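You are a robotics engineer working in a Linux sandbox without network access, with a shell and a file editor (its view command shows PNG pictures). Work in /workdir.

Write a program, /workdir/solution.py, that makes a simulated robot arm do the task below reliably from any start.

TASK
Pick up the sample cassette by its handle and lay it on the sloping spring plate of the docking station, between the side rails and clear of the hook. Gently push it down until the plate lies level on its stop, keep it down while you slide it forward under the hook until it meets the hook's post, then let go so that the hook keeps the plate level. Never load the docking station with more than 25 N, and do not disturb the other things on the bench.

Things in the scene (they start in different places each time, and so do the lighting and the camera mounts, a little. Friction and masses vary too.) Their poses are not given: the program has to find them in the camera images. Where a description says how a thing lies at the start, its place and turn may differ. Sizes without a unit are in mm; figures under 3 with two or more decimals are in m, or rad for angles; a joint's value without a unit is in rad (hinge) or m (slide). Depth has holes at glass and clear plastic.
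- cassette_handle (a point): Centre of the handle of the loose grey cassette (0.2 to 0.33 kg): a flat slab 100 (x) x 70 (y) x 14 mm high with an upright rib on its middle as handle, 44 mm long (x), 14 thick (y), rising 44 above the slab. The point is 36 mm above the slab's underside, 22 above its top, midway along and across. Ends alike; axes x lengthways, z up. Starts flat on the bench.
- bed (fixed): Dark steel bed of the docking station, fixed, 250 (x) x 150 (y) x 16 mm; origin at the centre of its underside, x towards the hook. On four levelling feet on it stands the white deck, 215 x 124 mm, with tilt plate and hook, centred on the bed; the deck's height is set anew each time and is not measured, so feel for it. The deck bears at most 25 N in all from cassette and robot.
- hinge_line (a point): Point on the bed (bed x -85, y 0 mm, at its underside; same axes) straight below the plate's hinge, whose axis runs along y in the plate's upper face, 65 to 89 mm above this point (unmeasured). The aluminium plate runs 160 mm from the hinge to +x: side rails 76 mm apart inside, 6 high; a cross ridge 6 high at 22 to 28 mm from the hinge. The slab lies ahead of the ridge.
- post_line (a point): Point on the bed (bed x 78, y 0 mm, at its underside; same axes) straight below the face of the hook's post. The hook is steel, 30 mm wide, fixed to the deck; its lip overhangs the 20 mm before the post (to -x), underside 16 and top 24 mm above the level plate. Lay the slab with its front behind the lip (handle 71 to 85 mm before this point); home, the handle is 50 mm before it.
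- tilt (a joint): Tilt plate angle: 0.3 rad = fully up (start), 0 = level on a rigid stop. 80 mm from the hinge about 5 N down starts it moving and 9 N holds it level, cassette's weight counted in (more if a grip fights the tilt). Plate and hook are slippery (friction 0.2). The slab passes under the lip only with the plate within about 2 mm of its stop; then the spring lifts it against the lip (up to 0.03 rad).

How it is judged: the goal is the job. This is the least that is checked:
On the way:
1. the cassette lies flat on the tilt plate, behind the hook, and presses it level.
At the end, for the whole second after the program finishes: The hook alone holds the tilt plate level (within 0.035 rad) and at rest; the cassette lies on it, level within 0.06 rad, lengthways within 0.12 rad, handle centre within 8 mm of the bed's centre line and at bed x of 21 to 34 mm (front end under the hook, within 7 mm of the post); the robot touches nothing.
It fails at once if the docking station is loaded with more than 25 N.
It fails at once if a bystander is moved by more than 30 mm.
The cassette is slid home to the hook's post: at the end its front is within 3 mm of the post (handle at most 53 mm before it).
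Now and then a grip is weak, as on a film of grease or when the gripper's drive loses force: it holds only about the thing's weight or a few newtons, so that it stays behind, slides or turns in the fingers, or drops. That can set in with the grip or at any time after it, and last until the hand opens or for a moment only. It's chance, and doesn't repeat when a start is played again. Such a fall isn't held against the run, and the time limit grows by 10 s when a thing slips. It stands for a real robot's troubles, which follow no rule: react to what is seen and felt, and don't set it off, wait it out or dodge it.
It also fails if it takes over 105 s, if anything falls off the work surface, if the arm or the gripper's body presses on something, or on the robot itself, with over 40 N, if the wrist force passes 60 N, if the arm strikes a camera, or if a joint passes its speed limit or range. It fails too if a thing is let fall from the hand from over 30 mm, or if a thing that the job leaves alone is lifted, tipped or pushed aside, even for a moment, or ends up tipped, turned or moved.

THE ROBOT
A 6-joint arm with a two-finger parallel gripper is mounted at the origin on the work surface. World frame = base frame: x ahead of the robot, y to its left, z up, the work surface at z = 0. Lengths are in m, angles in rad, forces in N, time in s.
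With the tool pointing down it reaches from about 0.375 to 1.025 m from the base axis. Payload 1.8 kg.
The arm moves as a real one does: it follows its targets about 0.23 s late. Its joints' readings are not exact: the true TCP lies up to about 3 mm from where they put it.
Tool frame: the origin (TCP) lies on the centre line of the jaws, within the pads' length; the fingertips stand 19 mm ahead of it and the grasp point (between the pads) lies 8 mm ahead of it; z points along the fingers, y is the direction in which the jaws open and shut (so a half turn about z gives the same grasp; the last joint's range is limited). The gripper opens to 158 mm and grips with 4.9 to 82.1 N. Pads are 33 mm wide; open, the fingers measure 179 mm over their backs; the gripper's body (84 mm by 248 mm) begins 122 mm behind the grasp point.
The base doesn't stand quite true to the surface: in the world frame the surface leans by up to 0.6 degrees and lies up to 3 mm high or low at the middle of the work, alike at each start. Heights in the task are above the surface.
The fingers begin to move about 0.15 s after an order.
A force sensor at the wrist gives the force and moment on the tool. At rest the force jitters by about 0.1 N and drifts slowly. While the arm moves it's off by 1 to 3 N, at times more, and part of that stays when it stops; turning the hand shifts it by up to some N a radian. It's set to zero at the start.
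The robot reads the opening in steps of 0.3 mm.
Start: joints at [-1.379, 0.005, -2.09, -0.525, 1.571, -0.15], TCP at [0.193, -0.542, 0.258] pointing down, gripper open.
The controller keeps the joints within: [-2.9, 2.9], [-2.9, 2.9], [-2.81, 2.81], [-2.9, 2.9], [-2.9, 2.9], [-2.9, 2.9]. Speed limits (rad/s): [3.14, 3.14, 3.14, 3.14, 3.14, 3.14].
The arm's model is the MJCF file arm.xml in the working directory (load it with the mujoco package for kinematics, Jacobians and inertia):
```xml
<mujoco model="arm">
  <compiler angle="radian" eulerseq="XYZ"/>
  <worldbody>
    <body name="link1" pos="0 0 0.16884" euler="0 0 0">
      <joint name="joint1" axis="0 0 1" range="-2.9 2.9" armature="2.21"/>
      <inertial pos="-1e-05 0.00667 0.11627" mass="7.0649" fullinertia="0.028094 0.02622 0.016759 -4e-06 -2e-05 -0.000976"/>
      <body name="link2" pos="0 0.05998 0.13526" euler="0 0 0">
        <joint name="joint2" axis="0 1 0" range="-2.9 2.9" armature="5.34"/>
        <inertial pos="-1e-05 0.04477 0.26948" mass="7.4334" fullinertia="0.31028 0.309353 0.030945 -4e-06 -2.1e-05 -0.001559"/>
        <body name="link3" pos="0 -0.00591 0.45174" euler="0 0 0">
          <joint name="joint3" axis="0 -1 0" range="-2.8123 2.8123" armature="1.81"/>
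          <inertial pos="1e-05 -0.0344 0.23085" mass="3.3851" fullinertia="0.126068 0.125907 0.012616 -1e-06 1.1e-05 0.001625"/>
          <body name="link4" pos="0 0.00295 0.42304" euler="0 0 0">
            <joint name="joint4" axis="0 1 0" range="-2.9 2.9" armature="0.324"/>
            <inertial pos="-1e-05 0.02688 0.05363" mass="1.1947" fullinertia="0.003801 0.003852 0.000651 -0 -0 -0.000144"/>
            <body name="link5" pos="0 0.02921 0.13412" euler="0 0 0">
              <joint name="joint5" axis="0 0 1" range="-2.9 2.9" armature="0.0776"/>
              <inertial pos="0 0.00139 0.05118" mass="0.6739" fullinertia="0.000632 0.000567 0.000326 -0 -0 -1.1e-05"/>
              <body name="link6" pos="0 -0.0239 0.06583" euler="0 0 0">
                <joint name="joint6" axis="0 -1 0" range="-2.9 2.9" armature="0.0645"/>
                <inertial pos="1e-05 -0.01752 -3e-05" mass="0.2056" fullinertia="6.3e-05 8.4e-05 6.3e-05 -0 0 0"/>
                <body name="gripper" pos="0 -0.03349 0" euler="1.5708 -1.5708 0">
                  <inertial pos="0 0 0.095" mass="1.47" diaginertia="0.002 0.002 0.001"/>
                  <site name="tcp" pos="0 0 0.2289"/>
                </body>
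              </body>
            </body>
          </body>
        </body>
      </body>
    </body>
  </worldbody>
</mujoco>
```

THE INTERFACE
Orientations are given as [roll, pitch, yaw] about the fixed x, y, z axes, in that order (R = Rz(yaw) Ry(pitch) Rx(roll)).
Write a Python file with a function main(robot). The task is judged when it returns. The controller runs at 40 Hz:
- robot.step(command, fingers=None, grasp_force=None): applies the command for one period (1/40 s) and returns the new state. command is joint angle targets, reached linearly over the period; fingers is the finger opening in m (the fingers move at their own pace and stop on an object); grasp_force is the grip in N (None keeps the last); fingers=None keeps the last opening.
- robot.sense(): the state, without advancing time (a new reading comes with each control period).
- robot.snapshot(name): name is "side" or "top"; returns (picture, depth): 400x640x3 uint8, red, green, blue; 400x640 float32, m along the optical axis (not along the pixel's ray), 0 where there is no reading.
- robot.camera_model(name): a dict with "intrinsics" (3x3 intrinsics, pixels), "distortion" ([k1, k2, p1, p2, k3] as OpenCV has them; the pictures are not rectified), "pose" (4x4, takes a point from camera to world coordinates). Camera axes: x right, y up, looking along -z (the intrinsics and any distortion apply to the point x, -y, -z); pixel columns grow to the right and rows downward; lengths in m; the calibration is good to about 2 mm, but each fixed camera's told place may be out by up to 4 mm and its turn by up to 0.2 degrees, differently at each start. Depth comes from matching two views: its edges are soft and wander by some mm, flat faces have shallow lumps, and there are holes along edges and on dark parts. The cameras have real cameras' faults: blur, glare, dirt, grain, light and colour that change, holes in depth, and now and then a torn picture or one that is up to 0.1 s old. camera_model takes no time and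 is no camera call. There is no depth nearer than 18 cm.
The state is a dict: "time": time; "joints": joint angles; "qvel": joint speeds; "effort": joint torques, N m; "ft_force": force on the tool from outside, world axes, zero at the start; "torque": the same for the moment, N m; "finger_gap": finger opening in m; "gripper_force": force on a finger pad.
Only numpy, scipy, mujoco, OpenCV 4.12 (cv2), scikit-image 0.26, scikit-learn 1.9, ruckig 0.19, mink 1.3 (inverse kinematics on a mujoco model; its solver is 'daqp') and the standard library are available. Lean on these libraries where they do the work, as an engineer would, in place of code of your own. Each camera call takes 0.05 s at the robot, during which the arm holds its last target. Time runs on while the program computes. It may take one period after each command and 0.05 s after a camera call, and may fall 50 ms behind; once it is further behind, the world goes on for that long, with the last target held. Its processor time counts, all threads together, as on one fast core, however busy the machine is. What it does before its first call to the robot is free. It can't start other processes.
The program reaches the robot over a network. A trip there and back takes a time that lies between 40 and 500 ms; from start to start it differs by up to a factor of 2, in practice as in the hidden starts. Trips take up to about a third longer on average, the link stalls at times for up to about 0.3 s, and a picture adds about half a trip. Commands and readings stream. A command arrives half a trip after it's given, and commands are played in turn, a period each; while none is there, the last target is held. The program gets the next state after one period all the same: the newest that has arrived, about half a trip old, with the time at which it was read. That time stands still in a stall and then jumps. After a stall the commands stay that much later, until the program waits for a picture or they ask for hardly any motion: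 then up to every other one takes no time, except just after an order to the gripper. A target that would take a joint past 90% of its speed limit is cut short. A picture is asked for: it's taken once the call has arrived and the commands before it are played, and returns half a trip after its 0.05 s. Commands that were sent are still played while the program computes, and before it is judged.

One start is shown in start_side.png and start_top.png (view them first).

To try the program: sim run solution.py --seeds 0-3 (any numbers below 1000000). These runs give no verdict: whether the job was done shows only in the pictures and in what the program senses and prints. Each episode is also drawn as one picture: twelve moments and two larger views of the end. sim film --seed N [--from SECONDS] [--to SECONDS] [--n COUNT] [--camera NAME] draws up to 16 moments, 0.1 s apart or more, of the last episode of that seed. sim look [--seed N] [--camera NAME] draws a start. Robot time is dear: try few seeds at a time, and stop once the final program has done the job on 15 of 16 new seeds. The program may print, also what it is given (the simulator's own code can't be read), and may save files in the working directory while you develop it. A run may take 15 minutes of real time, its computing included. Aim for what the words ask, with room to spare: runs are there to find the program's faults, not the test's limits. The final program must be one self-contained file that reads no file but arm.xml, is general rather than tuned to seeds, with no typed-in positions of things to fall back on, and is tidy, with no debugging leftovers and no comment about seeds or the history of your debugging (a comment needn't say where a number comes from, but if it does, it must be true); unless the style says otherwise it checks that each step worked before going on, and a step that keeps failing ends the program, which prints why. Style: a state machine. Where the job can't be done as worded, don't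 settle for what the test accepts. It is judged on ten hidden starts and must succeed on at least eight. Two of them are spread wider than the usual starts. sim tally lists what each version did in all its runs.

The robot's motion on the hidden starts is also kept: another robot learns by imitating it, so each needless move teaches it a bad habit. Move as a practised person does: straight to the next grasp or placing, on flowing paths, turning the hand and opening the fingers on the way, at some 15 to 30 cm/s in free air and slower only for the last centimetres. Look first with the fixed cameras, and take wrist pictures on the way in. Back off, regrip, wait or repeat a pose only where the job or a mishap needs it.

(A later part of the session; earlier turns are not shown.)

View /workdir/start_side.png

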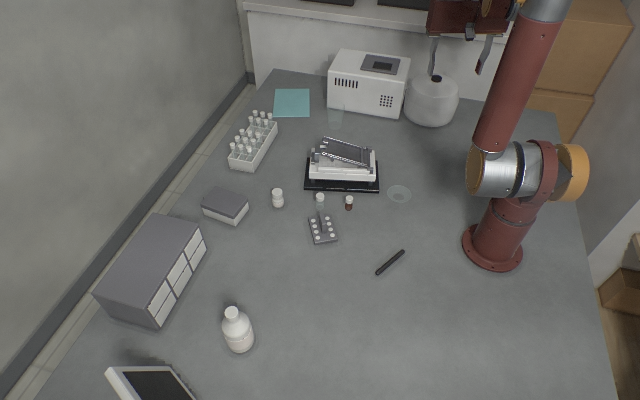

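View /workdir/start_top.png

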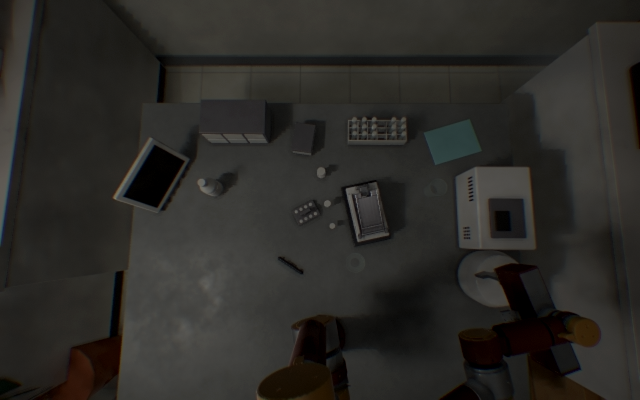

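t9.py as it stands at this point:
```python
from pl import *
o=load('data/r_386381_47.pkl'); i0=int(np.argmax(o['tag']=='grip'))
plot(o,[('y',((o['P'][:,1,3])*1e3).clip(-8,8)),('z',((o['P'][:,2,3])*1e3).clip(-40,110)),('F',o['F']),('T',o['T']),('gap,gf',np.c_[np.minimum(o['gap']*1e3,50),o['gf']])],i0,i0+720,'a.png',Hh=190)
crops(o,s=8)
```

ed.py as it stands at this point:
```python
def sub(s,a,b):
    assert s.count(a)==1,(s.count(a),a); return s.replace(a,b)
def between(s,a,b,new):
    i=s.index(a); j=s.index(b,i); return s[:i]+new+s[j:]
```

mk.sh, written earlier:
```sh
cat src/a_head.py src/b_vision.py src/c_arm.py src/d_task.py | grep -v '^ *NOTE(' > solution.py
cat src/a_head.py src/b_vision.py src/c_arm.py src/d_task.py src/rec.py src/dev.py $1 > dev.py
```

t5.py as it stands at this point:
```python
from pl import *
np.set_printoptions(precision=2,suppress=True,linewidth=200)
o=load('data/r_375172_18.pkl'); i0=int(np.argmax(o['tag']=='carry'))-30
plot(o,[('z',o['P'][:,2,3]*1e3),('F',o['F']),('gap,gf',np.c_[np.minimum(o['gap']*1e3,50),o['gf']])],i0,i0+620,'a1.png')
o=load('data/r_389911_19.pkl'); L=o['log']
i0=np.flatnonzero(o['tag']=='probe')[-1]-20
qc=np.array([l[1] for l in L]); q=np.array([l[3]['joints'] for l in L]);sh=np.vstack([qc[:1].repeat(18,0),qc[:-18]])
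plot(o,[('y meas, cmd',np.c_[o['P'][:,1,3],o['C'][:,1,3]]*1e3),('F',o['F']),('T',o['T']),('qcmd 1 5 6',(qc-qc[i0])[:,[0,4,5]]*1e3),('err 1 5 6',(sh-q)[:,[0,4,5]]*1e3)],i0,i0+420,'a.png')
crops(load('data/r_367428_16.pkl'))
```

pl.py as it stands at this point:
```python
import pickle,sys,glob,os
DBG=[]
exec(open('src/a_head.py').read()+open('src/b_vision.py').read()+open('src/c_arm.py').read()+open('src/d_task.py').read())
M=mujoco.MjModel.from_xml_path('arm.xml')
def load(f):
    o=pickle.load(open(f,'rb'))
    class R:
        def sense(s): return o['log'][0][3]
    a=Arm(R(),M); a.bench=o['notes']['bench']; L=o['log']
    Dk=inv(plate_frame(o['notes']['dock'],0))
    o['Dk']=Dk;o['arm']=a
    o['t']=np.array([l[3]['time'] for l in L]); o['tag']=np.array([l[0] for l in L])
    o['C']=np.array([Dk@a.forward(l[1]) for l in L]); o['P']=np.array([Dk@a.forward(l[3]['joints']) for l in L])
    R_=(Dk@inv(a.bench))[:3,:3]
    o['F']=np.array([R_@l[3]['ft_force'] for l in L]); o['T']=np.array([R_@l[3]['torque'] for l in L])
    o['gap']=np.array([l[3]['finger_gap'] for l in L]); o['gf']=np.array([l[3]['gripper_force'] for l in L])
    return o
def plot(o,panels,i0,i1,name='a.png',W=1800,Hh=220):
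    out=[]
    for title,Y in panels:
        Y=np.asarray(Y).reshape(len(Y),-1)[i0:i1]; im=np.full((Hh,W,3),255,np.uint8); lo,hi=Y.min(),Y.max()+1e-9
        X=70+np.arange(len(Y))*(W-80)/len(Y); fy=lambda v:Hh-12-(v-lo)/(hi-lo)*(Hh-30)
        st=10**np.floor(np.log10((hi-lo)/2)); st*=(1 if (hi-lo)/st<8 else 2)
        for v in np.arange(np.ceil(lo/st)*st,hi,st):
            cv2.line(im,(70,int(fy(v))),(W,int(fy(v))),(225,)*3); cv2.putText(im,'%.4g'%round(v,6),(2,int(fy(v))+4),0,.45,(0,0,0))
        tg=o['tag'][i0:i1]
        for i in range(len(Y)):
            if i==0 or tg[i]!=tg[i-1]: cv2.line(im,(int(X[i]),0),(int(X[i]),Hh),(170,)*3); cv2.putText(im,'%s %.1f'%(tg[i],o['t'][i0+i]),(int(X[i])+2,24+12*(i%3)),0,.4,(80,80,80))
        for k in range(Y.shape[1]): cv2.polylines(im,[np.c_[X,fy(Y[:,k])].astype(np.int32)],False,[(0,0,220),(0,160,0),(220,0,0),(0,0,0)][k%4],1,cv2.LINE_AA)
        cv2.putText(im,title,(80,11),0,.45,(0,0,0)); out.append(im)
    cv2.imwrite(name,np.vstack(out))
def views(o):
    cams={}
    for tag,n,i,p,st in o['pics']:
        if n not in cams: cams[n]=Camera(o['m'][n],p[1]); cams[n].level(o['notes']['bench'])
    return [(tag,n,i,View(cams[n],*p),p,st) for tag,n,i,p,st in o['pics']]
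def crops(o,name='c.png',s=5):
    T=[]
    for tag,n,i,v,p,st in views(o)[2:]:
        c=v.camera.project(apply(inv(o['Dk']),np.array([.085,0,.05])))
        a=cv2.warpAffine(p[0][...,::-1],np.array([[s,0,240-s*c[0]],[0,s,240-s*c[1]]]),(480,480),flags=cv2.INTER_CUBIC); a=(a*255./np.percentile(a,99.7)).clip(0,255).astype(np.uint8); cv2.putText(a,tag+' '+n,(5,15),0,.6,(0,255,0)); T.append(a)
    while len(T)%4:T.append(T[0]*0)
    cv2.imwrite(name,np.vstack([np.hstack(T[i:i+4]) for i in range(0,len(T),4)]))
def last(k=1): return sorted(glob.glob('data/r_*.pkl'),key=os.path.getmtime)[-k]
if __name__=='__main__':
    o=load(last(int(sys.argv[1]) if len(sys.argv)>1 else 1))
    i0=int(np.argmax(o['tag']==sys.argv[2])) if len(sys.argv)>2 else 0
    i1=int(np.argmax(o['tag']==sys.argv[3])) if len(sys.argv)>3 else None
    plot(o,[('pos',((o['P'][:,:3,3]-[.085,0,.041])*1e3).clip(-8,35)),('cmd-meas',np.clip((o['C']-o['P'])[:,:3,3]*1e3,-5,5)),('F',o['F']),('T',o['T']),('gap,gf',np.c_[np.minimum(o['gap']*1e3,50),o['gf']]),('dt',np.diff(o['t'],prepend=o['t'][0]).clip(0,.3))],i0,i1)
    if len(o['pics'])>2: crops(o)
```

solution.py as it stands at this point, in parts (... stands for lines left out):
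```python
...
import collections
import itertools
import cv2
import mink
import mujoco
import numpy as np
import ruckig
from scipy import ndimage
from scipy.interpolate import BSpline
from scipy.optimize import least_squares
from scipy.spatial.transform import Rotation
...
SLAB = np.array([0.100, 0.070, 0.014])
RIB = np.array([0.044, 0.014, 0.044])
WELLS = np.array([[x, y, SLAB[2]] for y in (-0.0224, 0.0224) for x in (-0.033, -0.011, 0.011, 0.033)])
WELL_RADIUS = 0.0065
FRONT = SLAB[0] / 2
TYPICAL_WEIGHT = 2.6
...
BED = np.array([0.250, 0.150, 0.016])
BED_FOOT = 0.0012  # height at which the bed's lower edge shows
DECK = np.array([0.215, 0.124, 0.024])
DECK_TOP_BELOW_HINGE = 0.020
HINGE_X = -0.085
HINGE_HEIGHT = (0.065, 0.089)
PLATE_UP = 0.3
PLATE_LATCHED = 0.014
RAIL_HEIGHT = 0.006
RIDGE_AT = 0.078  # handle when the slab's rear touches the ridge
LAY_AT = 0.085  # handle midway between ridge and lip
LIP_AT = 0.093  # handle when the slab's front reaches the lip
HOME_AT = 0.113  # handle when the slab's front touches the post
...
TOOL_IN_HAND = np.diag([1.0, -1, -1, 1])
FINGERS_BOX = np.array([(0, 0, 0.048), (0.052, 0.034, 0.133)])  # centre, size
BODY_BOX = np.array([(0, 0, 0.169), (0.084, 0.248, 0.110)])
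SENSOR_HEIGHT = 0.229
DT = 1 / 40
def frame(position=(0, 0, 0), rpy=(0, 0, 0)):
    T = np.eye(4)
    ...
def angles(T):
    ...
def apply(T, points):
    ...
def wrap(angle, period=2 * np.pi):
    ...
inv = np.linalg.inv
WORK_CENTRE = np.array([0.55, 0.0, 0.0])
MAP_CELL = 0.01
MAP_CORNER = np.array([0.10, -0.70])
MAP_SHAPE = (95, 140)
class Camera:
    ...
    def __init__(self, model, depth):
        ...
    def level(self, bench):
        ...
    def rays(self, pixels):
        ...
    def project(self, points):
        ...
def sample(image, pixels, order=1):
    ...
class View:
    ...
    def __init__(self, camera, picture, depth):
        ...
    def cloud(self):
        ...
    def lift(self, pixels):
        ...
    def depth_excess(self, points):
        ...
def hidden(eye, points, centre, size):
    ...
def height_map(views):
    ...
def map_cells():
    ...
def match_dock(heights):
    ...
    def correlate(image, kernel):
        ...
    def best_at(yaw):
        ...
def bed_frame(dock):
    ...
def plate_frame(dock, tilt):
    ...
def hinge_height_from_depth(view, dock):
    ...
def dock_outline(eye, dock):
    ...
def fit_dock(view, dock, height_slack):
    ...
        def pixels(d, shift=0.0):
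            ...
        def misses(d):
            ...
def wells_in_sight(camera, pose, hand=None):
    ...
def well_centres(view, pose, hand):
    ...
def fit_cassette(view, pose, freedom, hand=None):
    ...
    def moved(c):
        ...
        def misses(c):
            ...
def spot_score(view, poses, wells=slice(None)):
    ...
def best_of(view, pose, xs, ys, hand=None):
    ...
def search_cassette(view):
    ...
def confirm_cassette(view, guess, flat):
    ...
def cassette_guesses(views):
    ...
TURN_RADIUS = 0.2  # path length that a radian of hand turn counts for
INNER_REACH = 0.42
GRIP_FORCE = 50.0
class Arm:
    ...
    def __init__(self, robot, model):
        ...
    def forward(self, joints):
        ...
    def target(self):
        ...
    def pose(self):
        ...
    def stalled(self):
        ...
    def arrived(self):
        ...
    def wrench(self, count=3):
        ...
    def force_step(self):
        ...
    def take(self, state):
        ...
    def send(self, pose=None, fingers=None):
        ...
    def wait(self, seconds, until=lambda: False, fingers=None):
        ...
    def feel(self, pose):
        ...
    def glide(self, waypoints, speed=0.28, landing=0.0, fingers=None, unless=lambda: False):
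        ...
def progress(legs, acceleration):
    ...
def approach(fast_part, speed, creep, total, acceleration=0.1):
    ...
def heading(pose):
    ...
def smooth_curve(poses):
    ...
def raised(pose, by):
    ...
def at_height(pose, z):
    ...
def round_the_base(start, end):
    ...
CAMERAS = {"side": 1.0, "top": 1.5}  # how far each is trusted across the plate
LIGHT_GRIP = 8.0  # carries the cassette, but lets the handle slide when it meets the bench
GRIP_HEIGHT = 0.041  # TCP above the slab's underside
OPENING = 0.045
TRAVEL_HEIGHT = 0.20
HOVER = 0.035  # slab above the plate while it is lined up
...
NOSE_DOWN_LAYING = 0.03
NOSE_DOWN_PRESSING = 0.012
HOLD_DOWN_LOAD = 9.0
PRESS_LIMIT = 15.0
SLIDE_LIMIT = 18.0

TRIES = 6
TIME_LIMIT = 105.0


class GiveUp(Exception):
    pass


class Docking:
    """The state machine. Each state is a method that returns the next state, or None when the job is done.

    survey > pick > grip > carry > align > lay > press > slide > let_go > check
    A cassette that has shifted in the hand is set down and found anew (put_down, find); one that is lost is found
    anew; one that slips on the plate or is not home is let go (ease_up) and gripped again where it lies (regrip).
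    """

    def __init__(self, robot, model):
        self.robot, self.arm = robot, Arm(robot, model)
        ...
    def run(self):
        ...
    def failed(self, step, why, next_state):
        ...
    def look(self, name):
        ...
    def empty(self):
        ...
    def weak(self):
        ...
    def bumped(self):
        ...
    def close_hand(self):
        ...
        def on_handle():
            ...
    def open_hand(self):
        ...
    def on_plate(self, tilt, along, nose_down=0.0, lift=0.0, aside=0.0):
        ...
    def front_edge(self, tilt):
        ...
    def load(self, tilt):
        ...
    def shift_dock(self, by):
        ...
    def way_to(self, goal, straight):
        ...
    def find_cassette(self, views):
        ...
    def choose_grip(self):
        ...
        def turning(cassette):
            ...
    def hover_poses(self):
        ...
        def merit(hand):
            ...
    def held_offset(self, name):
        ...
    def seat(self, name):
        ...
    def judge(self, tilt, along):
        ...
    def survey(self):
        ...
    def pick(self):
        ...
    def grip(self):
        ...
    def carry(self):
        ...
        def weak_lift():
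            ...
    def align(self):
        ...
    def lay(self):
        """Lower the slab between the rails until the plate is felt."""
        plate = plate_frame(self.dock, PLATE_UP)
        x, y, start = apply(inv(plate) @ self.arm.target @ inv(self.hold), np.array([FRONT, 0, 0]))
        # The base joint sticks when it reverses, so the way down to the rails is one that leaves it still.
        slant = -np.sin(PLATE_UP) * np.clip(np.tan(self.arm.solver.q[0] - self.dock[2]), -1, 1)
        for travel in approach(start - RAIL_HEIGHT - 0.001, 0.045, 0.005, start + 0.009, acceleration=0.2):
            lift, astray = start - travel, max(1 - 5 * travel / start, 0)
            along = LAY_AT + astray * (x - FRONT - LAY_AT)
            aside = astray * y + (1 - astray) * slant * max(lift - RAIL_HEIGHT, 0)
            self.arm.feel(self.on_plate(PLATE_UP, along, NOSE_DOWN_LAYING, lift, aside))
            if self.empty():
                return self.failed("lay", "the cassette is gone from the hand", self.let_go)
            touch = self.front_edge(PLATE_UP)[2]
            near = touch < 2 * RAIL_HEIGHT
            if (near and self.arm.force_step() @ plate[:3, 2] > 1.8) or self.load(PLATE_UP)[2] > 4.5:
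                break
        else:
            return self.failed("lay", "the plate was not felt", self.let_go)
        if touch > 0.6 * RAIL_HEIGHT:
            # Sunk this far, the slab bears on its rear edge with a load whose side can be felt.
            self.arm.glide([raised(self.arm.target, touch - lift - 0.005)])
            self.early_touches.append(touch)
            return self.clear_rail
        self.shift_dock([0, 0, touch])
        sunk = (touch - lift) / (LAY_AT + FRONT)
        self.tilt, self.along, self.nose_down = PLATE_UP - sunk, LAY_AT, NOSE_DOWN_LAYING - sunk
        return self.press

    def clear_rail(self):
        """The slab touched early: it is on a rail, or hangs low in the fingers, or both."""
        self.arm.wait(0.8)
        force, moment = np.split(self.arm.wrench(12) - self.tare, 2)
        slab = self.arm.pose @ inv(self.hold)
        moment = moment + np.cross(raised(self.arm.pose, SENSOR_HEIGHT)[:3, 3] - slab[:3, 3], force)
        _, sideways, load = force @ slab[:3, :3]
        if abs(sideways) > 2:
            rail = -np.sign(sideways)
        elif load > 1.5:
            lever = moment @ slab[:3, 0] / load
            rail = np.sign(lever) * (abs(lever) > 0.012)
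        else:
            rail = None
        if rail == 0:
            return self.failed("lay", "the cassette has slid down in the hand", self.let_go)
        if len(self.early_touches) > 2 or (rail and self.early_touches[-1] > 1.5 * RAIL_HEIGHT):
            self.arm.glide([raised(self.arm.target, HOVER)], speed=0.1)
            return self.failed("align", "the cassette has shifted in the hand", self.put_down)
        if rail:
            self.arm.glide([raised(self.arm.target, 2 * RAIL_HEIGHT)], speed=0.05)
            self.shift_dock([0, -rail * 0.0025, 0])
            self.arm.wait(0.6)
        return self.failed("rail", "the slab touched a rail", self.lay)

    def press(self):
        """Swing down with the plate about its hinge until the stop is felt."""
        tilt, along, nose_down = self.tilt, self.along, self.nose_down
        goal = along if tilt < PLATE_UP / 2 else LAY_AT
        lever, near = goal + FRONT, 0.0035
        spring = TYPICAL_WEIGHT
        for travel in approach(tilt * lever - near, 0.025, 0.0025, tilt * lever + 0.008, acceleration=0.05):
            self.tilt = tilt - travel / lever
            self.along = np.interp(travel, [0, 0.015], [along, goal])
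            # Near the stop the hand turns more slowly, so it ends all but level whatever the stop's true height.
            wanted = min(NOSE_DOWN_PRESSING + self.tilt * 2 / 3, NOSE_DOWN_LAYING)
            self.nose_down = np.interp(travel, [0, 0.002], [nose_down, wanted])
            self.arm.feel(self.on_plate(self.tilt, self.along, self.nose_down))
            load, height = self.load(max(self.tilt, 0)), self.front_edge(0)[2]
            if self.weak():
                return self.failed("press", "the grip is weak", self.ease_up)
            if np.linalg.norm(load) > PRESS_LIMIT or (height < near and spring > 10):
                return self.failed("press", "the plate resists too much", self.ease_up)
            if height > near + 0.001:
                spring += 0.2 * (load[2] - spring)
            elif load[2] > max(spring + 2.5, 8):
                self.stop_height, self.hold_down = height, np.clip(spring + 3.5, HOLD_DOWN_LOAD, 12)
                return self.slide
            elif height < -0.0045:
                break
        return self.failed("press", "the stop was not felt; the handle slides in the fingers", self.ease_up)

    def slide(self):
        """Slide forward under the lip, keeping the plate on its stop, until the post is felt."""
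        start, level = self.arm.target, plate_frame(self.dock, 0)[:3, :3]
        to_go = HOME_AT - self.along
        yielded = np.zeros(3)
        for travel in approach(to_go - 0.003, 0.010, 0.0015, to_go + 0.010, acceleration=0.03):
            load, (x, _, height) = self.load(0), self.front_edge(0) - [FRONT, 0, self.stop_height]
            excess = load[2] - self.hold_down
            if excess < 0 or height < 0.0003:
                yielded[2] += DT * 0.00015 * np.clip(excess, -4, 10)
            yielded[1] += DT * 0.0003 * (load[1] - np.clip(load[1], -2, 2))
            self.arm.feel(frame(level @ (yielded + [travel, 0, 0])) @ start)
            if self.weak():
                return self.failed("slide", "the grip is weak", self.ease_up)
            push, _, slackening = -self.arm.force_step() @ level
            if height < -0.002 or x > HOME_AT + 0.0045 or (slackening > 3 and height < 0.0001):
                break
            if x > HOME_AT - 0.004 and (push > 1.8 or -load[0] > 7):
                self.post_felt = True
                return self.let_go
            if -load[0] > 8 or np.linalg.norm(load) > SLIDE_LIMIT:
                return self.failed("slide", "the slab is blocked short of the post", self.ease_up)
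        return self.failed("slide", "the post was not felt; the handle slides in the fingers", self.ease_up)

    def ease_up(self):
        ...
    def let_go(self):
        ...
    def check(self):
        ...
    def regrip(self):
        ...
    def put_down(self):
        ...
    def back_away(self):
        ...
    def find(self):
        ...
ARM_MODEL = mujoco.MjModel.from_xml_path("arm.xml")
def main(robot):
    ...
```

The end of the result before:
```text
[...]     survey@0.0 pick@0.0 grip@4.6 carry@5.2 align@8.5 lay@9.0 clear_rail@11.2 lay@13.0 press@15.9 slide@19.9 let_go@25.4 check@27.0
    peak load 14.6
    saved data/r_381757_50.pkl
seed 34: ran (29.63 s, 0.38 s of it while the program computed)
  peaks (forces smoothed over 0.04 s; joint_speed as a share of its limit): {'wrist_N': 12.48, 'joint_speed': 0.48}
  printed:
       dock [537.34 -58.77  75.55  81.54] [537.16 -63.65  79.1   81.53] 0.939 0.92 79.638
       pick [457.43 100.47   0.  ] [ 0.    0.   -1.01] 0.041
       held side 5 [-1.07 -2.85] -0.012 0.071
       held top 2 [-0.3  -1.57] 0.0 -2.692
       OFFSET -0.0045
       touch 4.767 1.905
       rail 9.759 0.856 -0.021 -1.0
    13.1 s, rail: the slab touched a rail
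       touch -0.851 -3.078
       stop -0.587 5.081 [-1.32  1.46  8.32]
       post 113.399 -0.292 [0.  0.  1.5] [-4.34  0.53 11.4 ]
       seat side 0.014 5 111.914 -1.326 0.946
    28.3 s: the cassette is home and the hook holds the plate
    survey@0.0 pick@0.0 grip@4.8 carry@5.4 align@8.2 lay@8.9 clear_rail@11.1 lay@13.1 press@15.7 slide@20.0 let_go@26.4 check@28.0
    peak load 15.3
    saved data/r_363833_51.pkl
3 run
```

```bash
cd /workdir; cat > t9.py <<'E'
from pl import *
o=load('data/r_386381_52.pkl'); i0=int(np.argmax(o['tag']=='clear_rail'));L=o['log']
qc=np.array([l[1] for l in L]); q=np.array([l[3]['joints'] for l in L]);sh=np.vstack([qc[:1].repeat(17,0),qc[:-17]])
plot(o,[('y meas, cmd',(np.c_[o['P'][:,1,3],o['C'][:,1,3]]*1e3).clip(-8,8)),('x z',((o['P'][:,[0,2],3]-[.085,.041])*1e3).clip(-8,35)),('F',o['F']),('T',o['T']),('err 1 2 3 4',((sh-q)[:,:4]*1e3).clip(-15,15)),('gap,gf',np.c_[np.minimum(o['gap']*1e3,50),o['gf']])],i0,i0+1250,'a.png',Hh=190)
E
python t9.py
```

View /workdir/a.png

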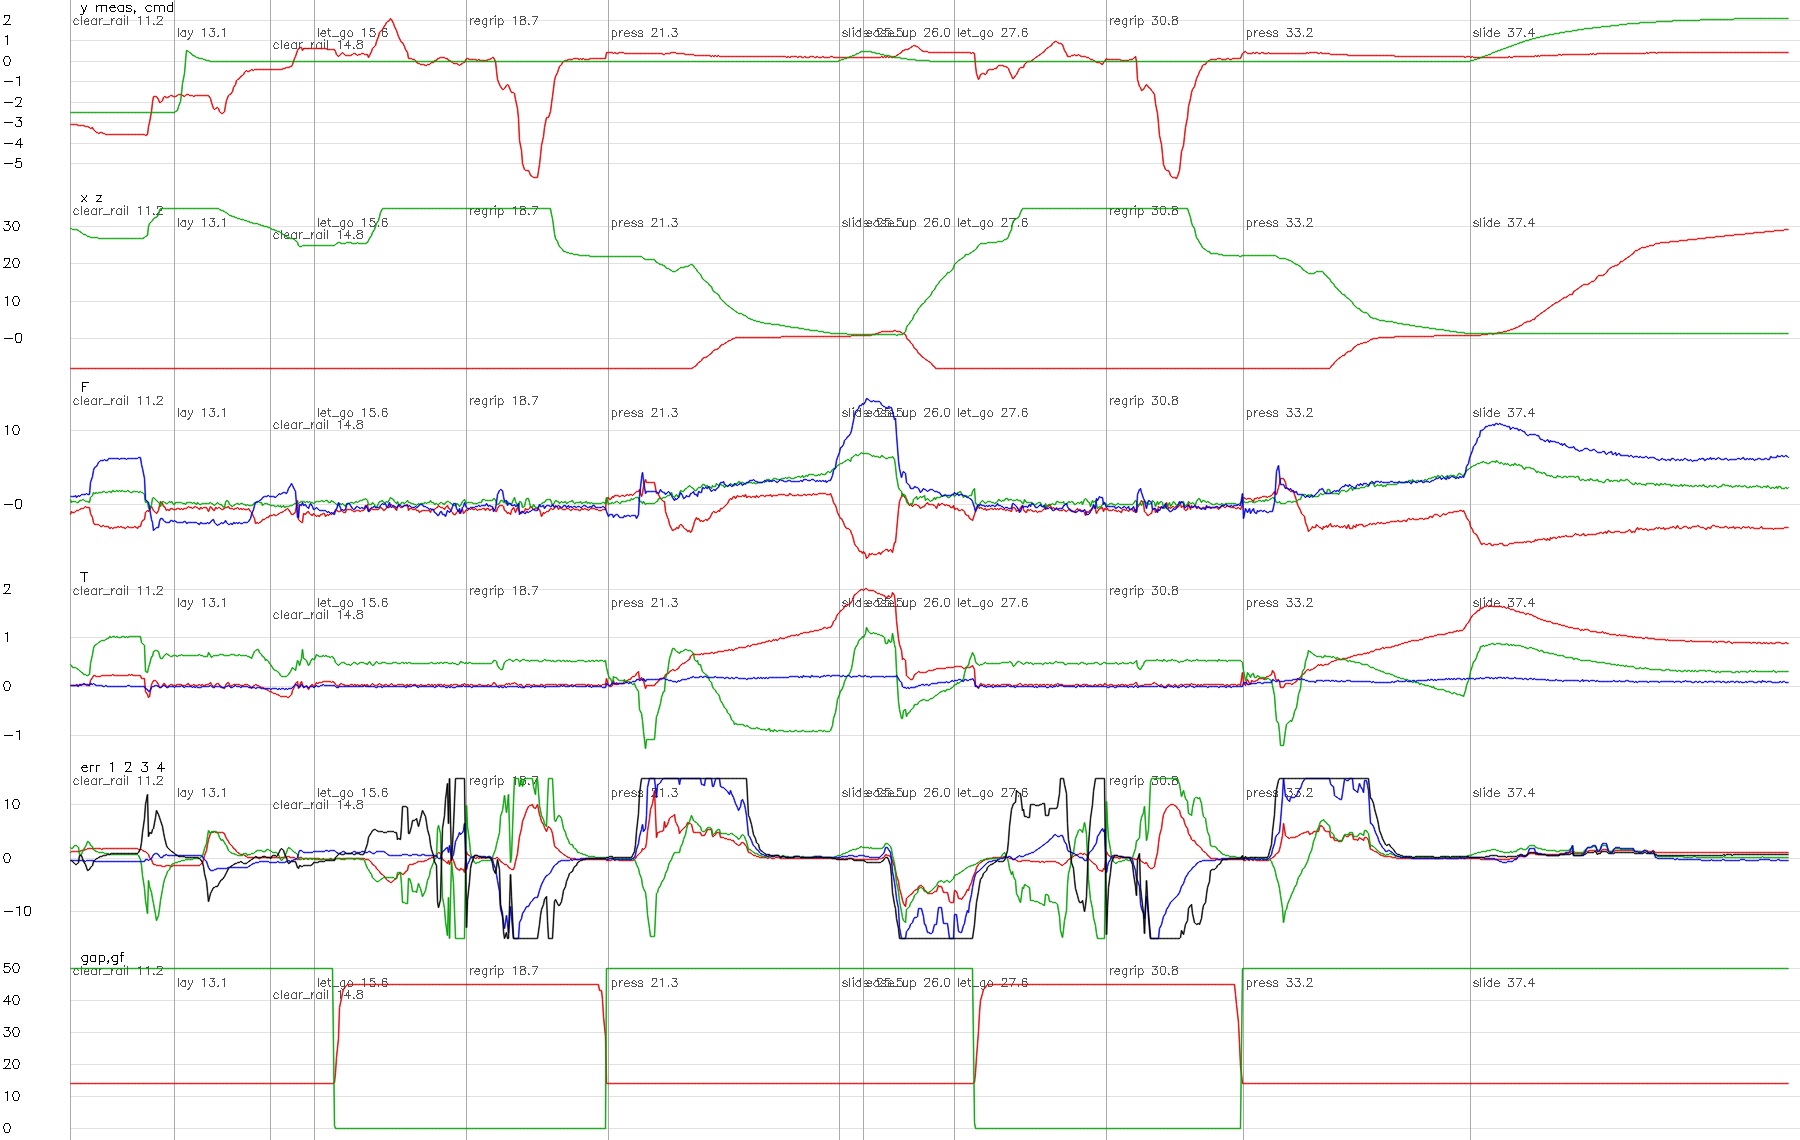

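```bash
cd /workdir; python - <<'E'
from ed import *
s=open('src/d_task.py').read()
s=sub(s,"elif load > 1.5:","elif load > 5:")
s=between(s,"        if rail:\n","    def press",'''        if rail:
            self.arm.glide([raised(self.arm.target, 2 * RAIL_HEIGHT)], speed=0.05)
            self.shift_dock([0, -rail * 0.003, 0])
        else:
            self.arm.glide([raised(self.arm.target, RAIL_HEIGHT / 2)], speed=0.05)
        self.arm.wait(0.9)
        return self.failed("rail", "the slab touched a rail", self.lay)

''')
s=sub(s,"max(1 - 5 * travel / start, 0)","max(1 - travel / 0.007, 0) if start > 2 * RAIL_HEIGHT else max(1 - travel / 0.002, 0)") if False else s
s=sub(s,"max(1 - 5 * travel / start, 0)","max(1 - travel / max(start / 5, 0.002), 0)")
s=sub(s,"0.025, 0.0025, tilt * lever + 0.008","0.025, 0.002, tilt * lever + 0.008")
s=sub(s,"lever, near = goal + FRONT, 0.0035","lever, near = goal + FRONT, 0.003")
s=sub(s,'''            if self.weak():
                return self.failed("press"''','''            self.shift_dock([0, give_way(load[1]), 0])
            if self.weak():
                return self.failed("press"''')
s=sub(s,"            yielded[1] += DT * 0.0003 * (load[1] - np.clip(load[1], -2, 2))\n","            yielded[1] += give_way(load[1])\n")
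s=sub(s,"class GiveUp(Exception):\n    pass\n",'''class GiveUp(Exception):
    pass


def give_way(sideways_force):
    """How far to move in one period to get away from a rail that the slab rubs on."""
    return DT * 0.0003 * (sideways_force - np.clip(sideways_force, -2, 2))
''')
open('src/d_task.py','w').write(s)
E
sh mk.sh; sed -n '/- the task/,$p' solution.py; awk 'length>120' solution.py
```

```text
# ---------------------------------------------------------------- the task

CAMERAS = {"side": 1.0, "top": 1.5}  # how far each is trusted across the plate
LIGHT_GRIP = 8.0  # carries the cassette, but lets the handle slide when it meets the bench
GRIP_HEIGHT = 0.041  # TCP above the slab's underside
OPENING = 0.045
TRAVEL_HEIGHT = 0.20
HOVER = 0.035  # slab above the plate while it is lined up

# The slab is kept a hair nose down on the plate, so that it presses far from the hinge, where little force is needed.
NOSE_DOWN_LAYING = 0.03
NOSE_DOWN_PRESSING = 0.012
HOLD_DOWN_LOAD = 9.0
PRESS_LIMIT = 15.0
SLIDE_LIMIT = 18.0

TRIES = 6
TIME_LIMIT = 105.0


class GiveUp(Exception):
    pass


def give_way(sideways_force):
    """How far to move in one period to get away from a rail that the slab rubs on."""
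    return DT * 0.0003 * (sideways_force - np.clip(sideways_force, -2, 2))


class Docking:
    """The state machine. Each state is a method that returns the next state, or None when the job is done.

    survey > pick > grip > carry > align > lay > press > slide > let_go > check
    A cassette that has shifted in the hand is set down and found anew (put_down, find); one that is lost is found
    anew; one that slips on the plate or is not home is let go (ease_up) and gripped again where it lies (regrip).
    """

    def __init__(self, robot, model):
        self.robot, self.arm = robot, Arm(robot, model)
        self.failures = collections.Counter()
        self.cameras, self.dock_seen = {}, {}
        self.heights = None
        self.parked = None  # hand pose from which both cameras see the whole bench
        self.dock = None  # where the station is for the arm; refined by sight of the held cassette and by touch
        self.cassette = self.bench_spot = None
        self.hold = None  # hand in the cassette's frame
        self.tare = np.zeros(6)
        self.tilt, self.along, self.nose_down = PLATE_UP, LAY_AT, NOSE_DOWN_LAYING
        self.early_touches = []  # heights at which the slab met something, with the present grip
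        self.hold_down, self.stop_height = HOLD_DOWN_LOAD, 0.0
        self.post_felt = self.post_felt_before = False

    def run(self):
        state = self.survey
        while state is not None:
            if self.arm.state["time"] > TIME_LIMIT:
                raise GiveUp(f"out of time before {state.__name__}")
            state = state()

    def failed(self, step, why, next_state):
        self.failures[step] += 1
        if self.failures[step] >= TRIES:
            raise GiveUp(f"{step} keeps failing: {why}")
        print(f"{self.arm.state['time']:.1f} s, {step}: {why}")
        return next_state

    # ------------------------------------------------------------ helpers

    def look(self, name):
        view = View(self.cameras[name], *self.robot.snapshot(name))
        self.arm.take(self.robot.sense())
        return view

    def empty(self):
        return self.arm.state["finger_gap"] < RIB[1] - 0.004

    def weak(self):
        return self.arm.state["gripper_force"] < 0.8 * GRIP_FORCE

    def bumped(self):
        return np.linalg.norm(self.arm.wrench()[:3]) > 18

    def close_hand(self):
        """Grip the handle; tell whether the grip is sound."""
        def on_handle():
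            return not self.weak() and abs(self.arm.state["finger_gap"] - RIB[1]) < 0.002

        self.arm.grip = GRIP_FORCE
        self.arm.wait(1.4, until=lambda: on_handle() or self.empty(), fingers=0.0)
        return on_handle()

    def open_hand(self):
        if not self.arm.wait(2.0, until=lambda: self.arm.state["finger_gap"] > 2 * RIB[1], fingers=OPENING):
            raise GiveUp("the hand does not open")

    def on_plate(self, tilt, along, nose_down=0.0, lift=0.0, aside=0.0):
        """Hand pose that puts the slab's front edge on the plate, or `lift` above it."""
        front_edge = plate_frame(self.dock, tilt) @ frame((along + FRONT, aside, lift), (0, nose_down, 0))
        return front_edge @ frame((-FRONT, 0, 0)) @ self.hold

    def front_edge(self, tilt):
        """Where the joints' readings put the slab's front edge, in the plate's frame."""
        return apply(inv(plate_frame(self.dock, tilt)) @ self.arm.pose @ inv(self.hold), np.array([FRONT, 0, 0]))

    def load(self, tilt):
        """The station's force on the cassette, in the plate's axes."""
        return (self.arm.wrench() - self.tare)[:3] @ plate_frame(self.dock, tilt)[:3, :3]

    def shift_dock(self, by):
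        """Move the station's estimate by a vector given in the raised plate's axes."""
        self.dock[[0, 1, 3]] += plate_frame(self.dock, PLATE_UP)[:3, :3] @ by

    def way_to(self, goal, straight):
        """Waypoints over the things on the bench to a pose that is entered along its own z axis."""
        start = self.arm.target
        entry = raised(goal, straight)
        if np.hypot(*(start - goal)[:2, 3]) < 0.06:
            drop = np.clip(start[2, 3] - goal[2, 3], 0, straight + 0.04)
            return [raised(goal, 0.9 * drop), raised(goal, 0.45 * drop), goal]
        above = at_height(raised(goal, straight + 0.02), max(TRAVEL_HEIGHT, entry[2, 3] + 0.02))
        climb = [at_height(start, TRAVEL_HEIGHT)] if start[2, 3] < TRAVEL_HEIGHT - 0.03 else []
        return climb + round_the_base(at_height(start, max(start[2, 3], TRAVEL_HEIGHT)), above) + [above, entry, goal]

    def find_cassette(self, views):
        """The cassette's pose, or None. It takes two pictures that agree; a further one is asked for if need be."""
        best_score, guess, flat, fits = 0, None, None, []
        for pose, is_flat in cassette_guesses(views.values()):
            tried = [(name, *confirm_cassette(view, pose, is_flat)) for name, view in views.items()]
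            tried = [fit for fit in tried if fit[2] >= 4]
            score = sum(fit[2] for fit in tried) * (1.3 if is_flat else 1)
            if score > best_score:
                best_score, guess, flat, fits = score, pose, is_flat, tried
        if len(fits) == 1:
            fits.append((fits[0][0], *confirm_cassette(self.look(fits[0][0]), guess, flat)))
        if not fits or fits[-1][2] < 4:
            return None
        changes = [inv(guess) @ pose for _, pose, _ in fits]
        return guess @ frame(np.mean([c[:3, 3] for c in changes], 0), np.mean([angles(c) for c in changes], 0))

    def choose_grip(self):
        """Of the two like ends take the one that needs less turning; grip higher if the body must clear something."""
        flipped = frame(rpy=(0, 0, np.pi))
        bed = bed_frame(self.dock)
        twist = lambda pose: abs(heading(pose) - np.arctan2(pose[1, 3], pose[0, 3]))
        turn = min((np.eye(4), flipped), key=lambda t: twist(bed @ t))

        def turning(cassette):
            yaw = heading(cassette @ turn)
            return (abs(yaw - heading(self.arm.target)) + 1.5 * abs(yaw - heading(bed @ turn))
                    + 100 * (twist(cassette @ turn) > 2.6))

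        self.cassette = min((self.cassette, self.cassette @ flipped), key=turning)
        around = (map_cells() - self.cassette[:2, 3]) @ self.cassette[:2, :2]
        tallest = self.heights[(np.abs(around) < BODY_BOX[1, :2] / 2 + 0.02).all(-1)].max(initial=0)
        body_bottom = self.cassette[2, 3] + GRIP_HEIGHT + BODY_BOX[0, 2] - BODY_BOX[1, 2] / 2
        self.hold = frame((0, 0, GRIP_HEIGHT + np.clip(tallest + 0.012 - body_bottom, 0, 0.012))) @ turn

    def hover_poses(self):
        """Hand poses over the plate, the best for seeing the held cassette first; sloping, if that will do."""
        def merit(hand):
            seen = {name: wells_in_sight(self.cameras[name], hand @ inv(self.hold), hand).sum() for name in self.dock_seen}
            return min(max(seen.get("side", 0), 1.5 * seen.get("top", 0)), 3)

        poses = [self.on_plate(PLATE_UP, LAY_AT, nose_down, HOVER) for nose_down in (NOSE_DOWN_LAYING, PLATE_UP, PLATE_UP / 2)]
        return [pose for pose in sorted(poses, key=merit, reverse=True) if merit(pose) >= 2] or poses[:1]

    def held_offset(self, name):
        """How far a camera sees the held cassette from where it should be, relative to the station, or None.

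        Gives x and y in the plate's axes, the cassette's turn between the fingers, and how much too deep it lies.
        """
        if wells_in_sight(self.cameras[name], self.arm.target @ inv(self.hold), self.arm.target).sum() < 2:
            return None
        view = self.look(name)
        hand = bed_frame(self.dock_seen[name]) @ inv(bed_frame(self.dock)) @ self.arm.pose
        expected = hand @ inv(self.hold)
        shifts = np.arange(-0.012, 0.0121, 0.002)
        rough = best_of(view, expected, shifts, shifts, hand)[0]
        pose, count = fit_cassette(view, rough, (0.01, 0.01, 0, 0, 0.003, 0.003), hand)
        if count < 2:
            return None
        loose, loose_count = fit_cassette(view, rough, (0.01, 0.01, 0.005, 0, 0.1, 0.003), hand)
        turn = angles(inv(expected) @ loose)[1] if name == "side" and loose_count >= 3 else 0.0
        too_deep = np.median(view.depth_excess(apply(pose, WELLS[wells_in_sight(view.camera, pose, hand)])))
        return np.r_[(inv(expected) @ pose)[:2, 3], turn, too_deep]

    def seat(self, name):
        """The plate's tilt and the handle's distance from the hinge, if a camera sees the cassette on the plate."""
        view, dock = self.look(name), self.dock_seen[name]
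        xs, ys = np.arange(RIDGE_AT - 0.004, HOME_AT + 0.004, 0.002), np.arange(-0.004, 0.0041, 0.002)
        guesses = [(tilt, *best_of(view, plate_frame(dock, tilt), xs, ys)) for tilt in (PLATE_LATCHED, PLATE_UP)]
        tilt, rough, _ = max(guesses, key=lambda guess: guess[2])
        plate = plate_frame(dock, tilt)
        centred = plate @ frame(((inv(plate) @ rough)[0, 3], 0, 0))
        pose, count = fit_cassette(view, centred, (0.01, 0.002, 0.002, 0.005, 0.01, 0.03))
        x, y, z = (inv(plate) @ pose)[:3, 3]
        return (tilt, x) if count >= 4 and abs(y) < 0.005 and abs(z) < 0.004 else None

    def judge(self, tilt, along):
        """The state that follows on seeing the cassette on the plate. Sight counts for less once the post was felt."""
        may_seem_short = (0.004 if self.post_felt_before else 0.0023) if self.post_felt else 0.001
        self.post_felt_before, self.post_felt = self.post_felt, False
        self.tilt, self.along = tilt, along
        if tilt == PLATE_LATCHED and along > HOME_AT - may_seem_short:
            print(f"{self.arm.state['time']:.1f} s: the cassette is home and the hook holds the plate")
            return None
        return self.failed("check", "the cassette is on the plate but not home", self.regrip)

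    # ------------------------------------------------------------ states

    def survey(self):
        """Find the bench, the station and the cassette with both cameras."""
        pictures = {name: self.robot.snapshot(name) for name in CAMERAS}
        self.cameras = {name: Camera(self.robot.camera_model(name), pictures[name][1]) for name in CAMERAS}
        lean = np.mean([camera.lean for camera in self.cameras.values()], axis=0)
        self.arm.bench = frame(WORK_CENTRE, lean) @ frame(-WORK_CENTRE)
        self.parked = self.arm.target
        for camera in self.cameras.values():
            camera.level(self.arm.bench)
        views = {name: View(self.cameras[name], *pictures[name]) for name in CAMERAS}

        self.heights = height_map(views.values())
        rough = match_dock(self.heights)
        if rough is None:
            return self.failed("survey", "the station is not to be seen", self.survey)
        rough = np.r_[rough, np.mean(HINGE_HEIGHT)]
        rough[3] = np.mean([hinge_height_from_depth(view, rough) for view in views.values()])
        side, side_share = fit_dock(views["side"], rough, 0.004)
        top, top_share = fit_dock(views["top"], side if side_share > 0.6 else rough, 0.0002)
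        if min(side_share, top_share) > 0.5 and np.all(np.abs(side - top)[:3] < [0.014, 0.014, 0.025]):
            self.dock_seen = {"side": side, "top": top}
        elif self.failures["survey"] and max(side_share, top_share) > 0.7:
            self.dock_seen = {"side": side} if side_share > top_share else {"top": top}
        else:
            return self.failed("survey", "the cameras disagree about the station", self.survey)
        self.dock = np.mean(list(self.dock_seen.values()), axis=0)

        self.cassette = self.bench_spot = self.find_cassette(views)
        if self.cassette is None:
            return self.failed("survey", "the cassette is not to be seen", self.survey)
        return self.pick

    def pick(self):
        """Reach for the handle."""
        self.choose_grip()
        way = self.way_to(self.cassette @ self.hold, 0.07)
        if not self.arm.glide(way, landing=0.02, fingers=OPENING, unless=self.bumped):
            return self.failed("pick", "the hand ran into something", self.back_away)
        return self.grip

    def grip(self):
        """Close the fingers on the handle."""
        if self.close_hand():
            self.hold[2, 3] = (inv(self.cassette) @ self.arm.pose)[2, 3]
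            self.early_touches = []
            return self.carry
        if not self.weak() or self.empty():
            return self.failed("grip", "the fingers are not on the handle", self.back_away)
        self.open_hand()
        return self.failed("grip", "the grip is weak", self.grip)

    def carry(self):
        """Lift the cassette and bring it over the plate."""
        start = self.arm.target

        def weak_lift():
            return self.weak() and np.linalg.norm((self.arm.target - start)[:3, 3]) < 0.06

        way = [raised(start, 0.05)] + self.way_to(self.hover_poses()[0], 0.015)
        completed = self.arm.glide(way, unless=lambda: self.empty() or weak_lift() or self.bumped())
        self.arm.wait(1.0 if completed else 0.3, until=lambda: self.empty() or (completed and self.arm.arrived()))
        if self.empty():
            return self.failed("carry", "the cassette is gone from the hand", self.back_away)
        return self.align if completed else self.failed("carry", "the grip went weak or was knocked", self.put_down)

    def align(self):
        """See the held cassette against the station, which cancels the errors of cameras, arm and grip."""
        for other_hover in (self.hover_poses()[1:2], None):
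            seen = {name: offset for name in self.dock_seen if (offset := self.held_offset(name)) is not None}
            if self.empty():
                return self.failed("carry", "the cassette is gone from the hand", self.back_away)
            offsets = np.array(list(seen.values()))
            if seen and (np.abs(offsets) < [0.012, 0.011, 0.05, 0.008]).all() and np.ptp(offsets[:, :2], axis=0).max() < 0.005:
                self.shift_dock(-np.r_[np.average(offsets[:, :2], 0, [CAMERAS[name] for name in seen]), 0])
                break
            if other_hover and not seen:
                self.arm.glide(other_hover)
                self.arm.wait(1.0, until=self.arm.arrived)
        else:
            # A fresh grip that cannot be seen either is laid by touch alone.
            if seen or not self.failures["align"]:
                return self.failed("align", "the cassette has shifted in the hand", self.put_down)
        sloping = self.on_plate(PLATE_UP, LAY_AT, NOSE_DOWN_LAYING, 0.7 * HOVER)
        if abs(angles(inv(sloping) @ self.arm.target)[1]) > 0.01:
            self.arm.glide([sloping])
            self.arm.wait(0.5)
        self.arm.wait(0.15)
        self.tare = self.arm.wrench(6)
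        return self.lay

    def lay(self):
        """Lower the slab between the rails until the plate is felt."""
        plate = plate_frame(self.dock, PLATE_UP)
        x, y, start = apply(inv(plate) @ self.arm.target @ inv(self.hold), np.array([FRONT, 0, 0]))
        # The base joint sticks when it reverses, so the way down to the rails is one that leaves it still.
        slant = -np.sin(PLATE_UP) * np.clip(np.tan(self.arm.solver.q[0] - self.dock[2]), -1, 1)
        for travel in approach(start - RAIL_HEIGHT - 0.001, 0.045, 0.005, start + 0.009, acceleration=0.2):
            lift, astray = start - travel, max(1 - travel / max(start / 5, 0.002), 0)
            along = LAY_AT + astray * (x - FRONT - LAY_AT)
            aside = astray * y + (1 - astray) * slant * max(lift - RAIL_HEIGHT, 0)
            self.arm.feel(self.on_plate(PLATE_UP, along, NOSE_DOWN_LAYING, lift, aside))
            if self.empty():
                return self.failed("lay", "the cassette is gone from the hand", self.let_go)
            touch = self.front_edge(PLATE_UP)[2]
            near = touch < 2 * RAIL_HEIGHT
            if (near and self.arm.force_step() @ plate[:3, 2] > 1.8) or self.load(PLATE_UP)[2] > 4.5:
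                break
        else:
            return self.failed("lay", "the plate was not felt", self.let_go)
        if touch > 0.6 * RAIL_HEIGHT:
            # Sunk this far, the slab bears on its rear edge with a load whose side can be felt.
            self.arm.glide([raised(self.arm.target, touch - lift - 0.005)])
            self.early_touches.append(touch)
            return self.clear_rail
        self.shift_dock([0, 0, touch])
        sunk = (touch - lift) / (LAY_AT + FRONT)
        self.tilt, self.along, self.nose_down = PLATE_UP - sunk, LAY_AT, NOSE_DOWN_LAYING - sunk
        return self.press

    def clear_rail(self):
        """The slab touched early: it is on a rail, or hangs low in the fingers, or both."""
        self.arm.wait(0.8)
        force, moment = np.split(self.arm.wrench(12) - self.tare, 2)
        slab = self.arm.pose @ inv(self.hold)
        moment = moment + np.cross(raised(self.arm.pose, SENSOR_HEIGHT)[:3, 3] - slab[:3, 3], force)
        _, sideways, load = force @ slab[:3, :3]
        if abs(sideways) > 2:
            rail = -np.sign(sideways)
        elif load > 5:
            lever = moment @ slab[:3, 0] / load
            rail = np.sign(lever) * (abs(lever) > 0.012)
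        else:
            rail = None
        if rail == 0:
            return self.failed("lay", "the cassette has slid down in the hand", self.let_go)
        if len(self.early_touches) > 2 or (rail and self.early_touches[-1] > 1.5 * RAIL_HEIGHT):
            self.arm.glide([raised(self.arm.target, HOVER)], speed=0.1)
            return self.failed("align", "the cassette has shifted in the hand", self.put_down)
        if rail:
            self.arm.glide([raised(self.arm.target, 2 * RAIL_HEIGHT)], speed=0.05)
            self.shift_dock([0, -rail * 0.003, 0])
        else:
            self.arm.glide([raised(self.arm.target, RAIL_HEIGHT / 2)], speed=0.05)
        self.arm.wait(0.9)
        return self.failed("rail", "the slab touched a rail", self.lay)

    def press(self):
        """Swing down with the plate about its hinge until the stop is felt."""
        tilt, along, nose_down = self.tilt, self.along, self.nose_down
        goal = along if tilt < PLATE_UP / 2 else LAY_AT
        lever, near = goal + FRONT, 0.003
        spring = TYPICAL_WEIGHT
        for travel in approach(tilt * lever - near, 0.025, 0.002, tilt * lever + 0.008, acceleration=0.05):
            self.tilt = tilt - travel / lever
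            self.along = np.interp(travel, [0, 0.015], [along, goal])
            # Near the stop the hand turns more slowly, so it ends all but level whatever the stop's true height.
            wanted = min(NOSE_DOWN_PRESSING + self.tilt * 2 / 3, NOSE_DOWN_LAYING)
            self.nose_down = np.interp(travel, [0, 0.002], [nose_down, wanted])
            self.arm.feel(self.on_plate(self.tilt, self.along, self.nose_down))
            load, height = self.load(max(self.tilt, 0)), self.front_edge(0)[2]
            self.shift_dock([0, give_way(load[1]), 0])
            if self.weak():
                return self.failed("press", "the grip is weak", self.ease_up)
            if np.linalg.norm(load) > PRESS_LIMIT or (height < near and spring > 10):
                return self.failed("press", "the plate resists too much", self.ease_up)
            if height > near + 0.001:
                spring += 0.2 * (load[2] - spring)
            elif load[2] > max(spring + 2.5, 8):
                self.stop_height, self.hold_down = height, np.clip(spring + 3.5, HOLD_DOWN_LOAD, 12)
                return self.slide
            elif height < -0.0045:
                break
        return self.failed("press", "the stop was not felt; the handle slides in the fingers", self.ease_up)

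    def slide(self):
        """Slide forward under the lip, keeping the plate on its stop, until the post is felt."""
        start, level = self.arm.target, plate_frame(self.dock, 0)[:3, :3]
        to_go = HOME_AT - self.along
        yielded = np.zeros(3)
        for travel in approach(to_go - 0.003, 0.010, 0.0015, to_go + 0.010, acceleration=0.03):
            load, (x, _, height) = self.load(0), self.front_edge(0) - [FRONT, 0, self.stop_height]
            excess = load[2] - self.hold_down
            if excess < 0 or height < 0.0003:
                yielded[2] += DT * 0.00015 * np.clip(excess, -4, 10)
            yielded[1] += give_way(load[1])
            self.arm.feel(frame(level @ (yielded + [travel, 0, 0])) @ start)
            if self.weak():
                return self.failed("slide", "the grip is weak", self.ease_up)
            push, _, slackening = -self.arm.force_step() @ level
            if height < -0.002 or x > HOME_AT + 0.0045 or (slackening > 3 and height < 0.0001):
                break
            if x > HOME_AT - 0.004 and (push > 1.8 or -load[0] > 7):
                self.post_felt = True
                return self.let_go
            if -load[0] > 8 or np.linalg.norm(load) > SLIDE_LIMIT:
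                return self.failed("slide", "the slab is blocked short of the post", self.ease_up)
        return self.failed("slide", "the post was not felt; the handle slides in the fingers", self.ease_up)

    def ease_up(self):
        """Unless the slab may be under the lip, swing back up with the plate so that it does not snap up."""
        if self.front_edge(0)[0] - FRONT < LIP_AT - 0.004:
            self.arm.glide([self.on_plate(tilt, LAY_AT, NOSE_DOWN_LAYING) for tilt in (PLATE_UP / 2, PLATE_UP)], speed=0.05)
            self.arm.wait(0.1)
        return self.let_go

    def let_go(self):
        """Open the hand and withdraw; slowly at first if the plate may follow the fingertips up."""
        self.open_hand()
        if not self.post_felt:
            self.arm.glide([raised(self.arm.target, 0.04)], speed=0.04)
        self.arm.glide([raised(self.arm.target, 0.11 if self.post_felt else 0.07)])
        self.arm.wait(0.2)
        return self.check

    def check(self):
        """See whether the hook holds the plate with the cassette home."""
        seat = next(filter(None, map(self.seat, sorted(2 * list(self.dock_seen)))), None)
        if seat is None:
            return self.failed("check", "the cassette is not seen on the plate", self.find)
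        return self.judge(*seat)

    def regrip(self):
        """Grip the cassette again where it lies on the plate."""
        self.nose_down = 0.0
        way = self.way_to(self.on_plate(self.tilt, self.along), 0.05)
        if not self.arm.glide(way, landing=0.02, fingers=OPENING, unless=self.bumped):
            return self.failed("regrip", "the hand ran into something", self.let_go)
        self.arm.wait(0.6)
        self.tare = self.arm.wrench(4) - [0, 0, TYPICAL_WEIGHT, 0, 0, 0]
        if not self.close_hand():
            return self.failed("regrip", "no sound grip on the handle", self.let_go)
        return self.press

    def put_down(self):
        """Set the cassette down with a light grip, as it may hang low in the fingers."""
        goal = self.cassette @ self.hold
        lifted = (inv(goal) @ self.arm.target)[:3, 3]
        low = np.linalg.norm(lifted) < 0.028
        if not low:
            if np.hypot(*lifted[:2]) > 0.02:
                ends = (self.bench_spot @ self.hold, self.bench_spot @ self.hold @ frame(rpy=(0, 0, np.pi)))
                goal = min(ends, key=lambda pose: abs(heading(pose) - heading(self.arm.target)))
            self.arm.wait(0.3, until=self.empty)
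            if self.empty() or not self.arm.glide(self.way_to(raised(goal, 0.025), 0.05), unless=self.empty):
                return self.back_away
        self.arm.grip = LIGHT_GRIP
        if self.arm.wait(0.3, until=self.empty) or not self.arm.glide([goal], speed=0.05, unless=self.empty):
            return self.back_away
        self.arm.wait(0.1)
        self.open_hand()
        # Barely lifted, it is still between the fingers; a grip that keeps failing is renewed after a fresh look.
        return self.grip if low and self.failures["carry"] <= 2 else self.back_away

    def back_away(self):
        """Open the hand and raise it clear of the cassette."""
        self.open_hand()
        over_dock = np.hypot(*(self.arm.target[:2, 3] - self.dock[:2])) < 0.15
        rise = 0.16 + over_dock * 0.1 - self.arm.target[2, 3]
        if rise > 0.01:
            self.arm.glide([raised(self.arm.target, rise)])
        self.arm.wait(0.3)
        return self.find

    def find(self):
        """Find the cassette after a mishap, moving the arm out of the cameras' way if need be."""
        self.cassette = self.find_cassette({name: self.look(name) for name in CAMERAS})
        if self.cassette is not None:
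            latched = plate_frame(np.mean(list(self.dock_seen.values()), axis=0), PLATE_LATCHED)
            x, y, z = (inv(latched) @ self.cassette)[:3, 3]
            if RIDGE_AT < x < HOME_AT + 0.01 and abs(y) < 0.01 and abs(z) < 0.01:
                return self.judge(PLATE_LATCHED, x)
            self.post_felt = False
            return self.pick
        if np.linalg.norm((self.arm.target - self.parked)[:3, 3]) > 0.01:
            start = at_height(self.arm.target, self.parked[2, 3])
            self.arm.glide([start] + round_the_base(start, self.parked) + [self.parked])
        return self.failed("find", "no upright cassette is to be seen", self.find)


ARM_MODEL = mujoco.MjModel.from_xml_path("arm.xml")


def main(robot):
    try:
        Docking(robot, ARM_MODEL).run()
    except GiveUp as reason:
        print(f"Stopped: {reason}")
    first, last = np.nonzero((np.abs(np.linalg.norm(span, axis=2) - row_length) < 0.008) & (np.abs(span[..., 2]) < 0.04))
    poses[:, :3, :3] = Rotation.from_euler("xyz", np.c_[np.tile(rolls, len(row)), heading.repeat(len(rolls), 0)]).as_matrix()
            seen = {name: wells_in_sight(self.cameras[name], hand @ inv(self.hold), hand).sum() for name in self.dock_seen}
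        poses = [self.on_plate(PLATE_UP, LAY_AT, nose_down, HOVER) for nose_down in (NOSE_DOWN_LAYING, PLATE_UP, PLATE_UP / 2)]
            if seen and (np.abs(offsets) < [0.012, 0.011, 0.05, 0.008]).all() and np.ptp(offsets[:, :2], axis=0).max() < 0.005:
            self.arm.glide([self.on_plate(tilt, LAY_AT, NOSE_DOWN_LAYING) for tilt in (PLATE_UP / 2, PLATE_UP)], speed=0.05)
```

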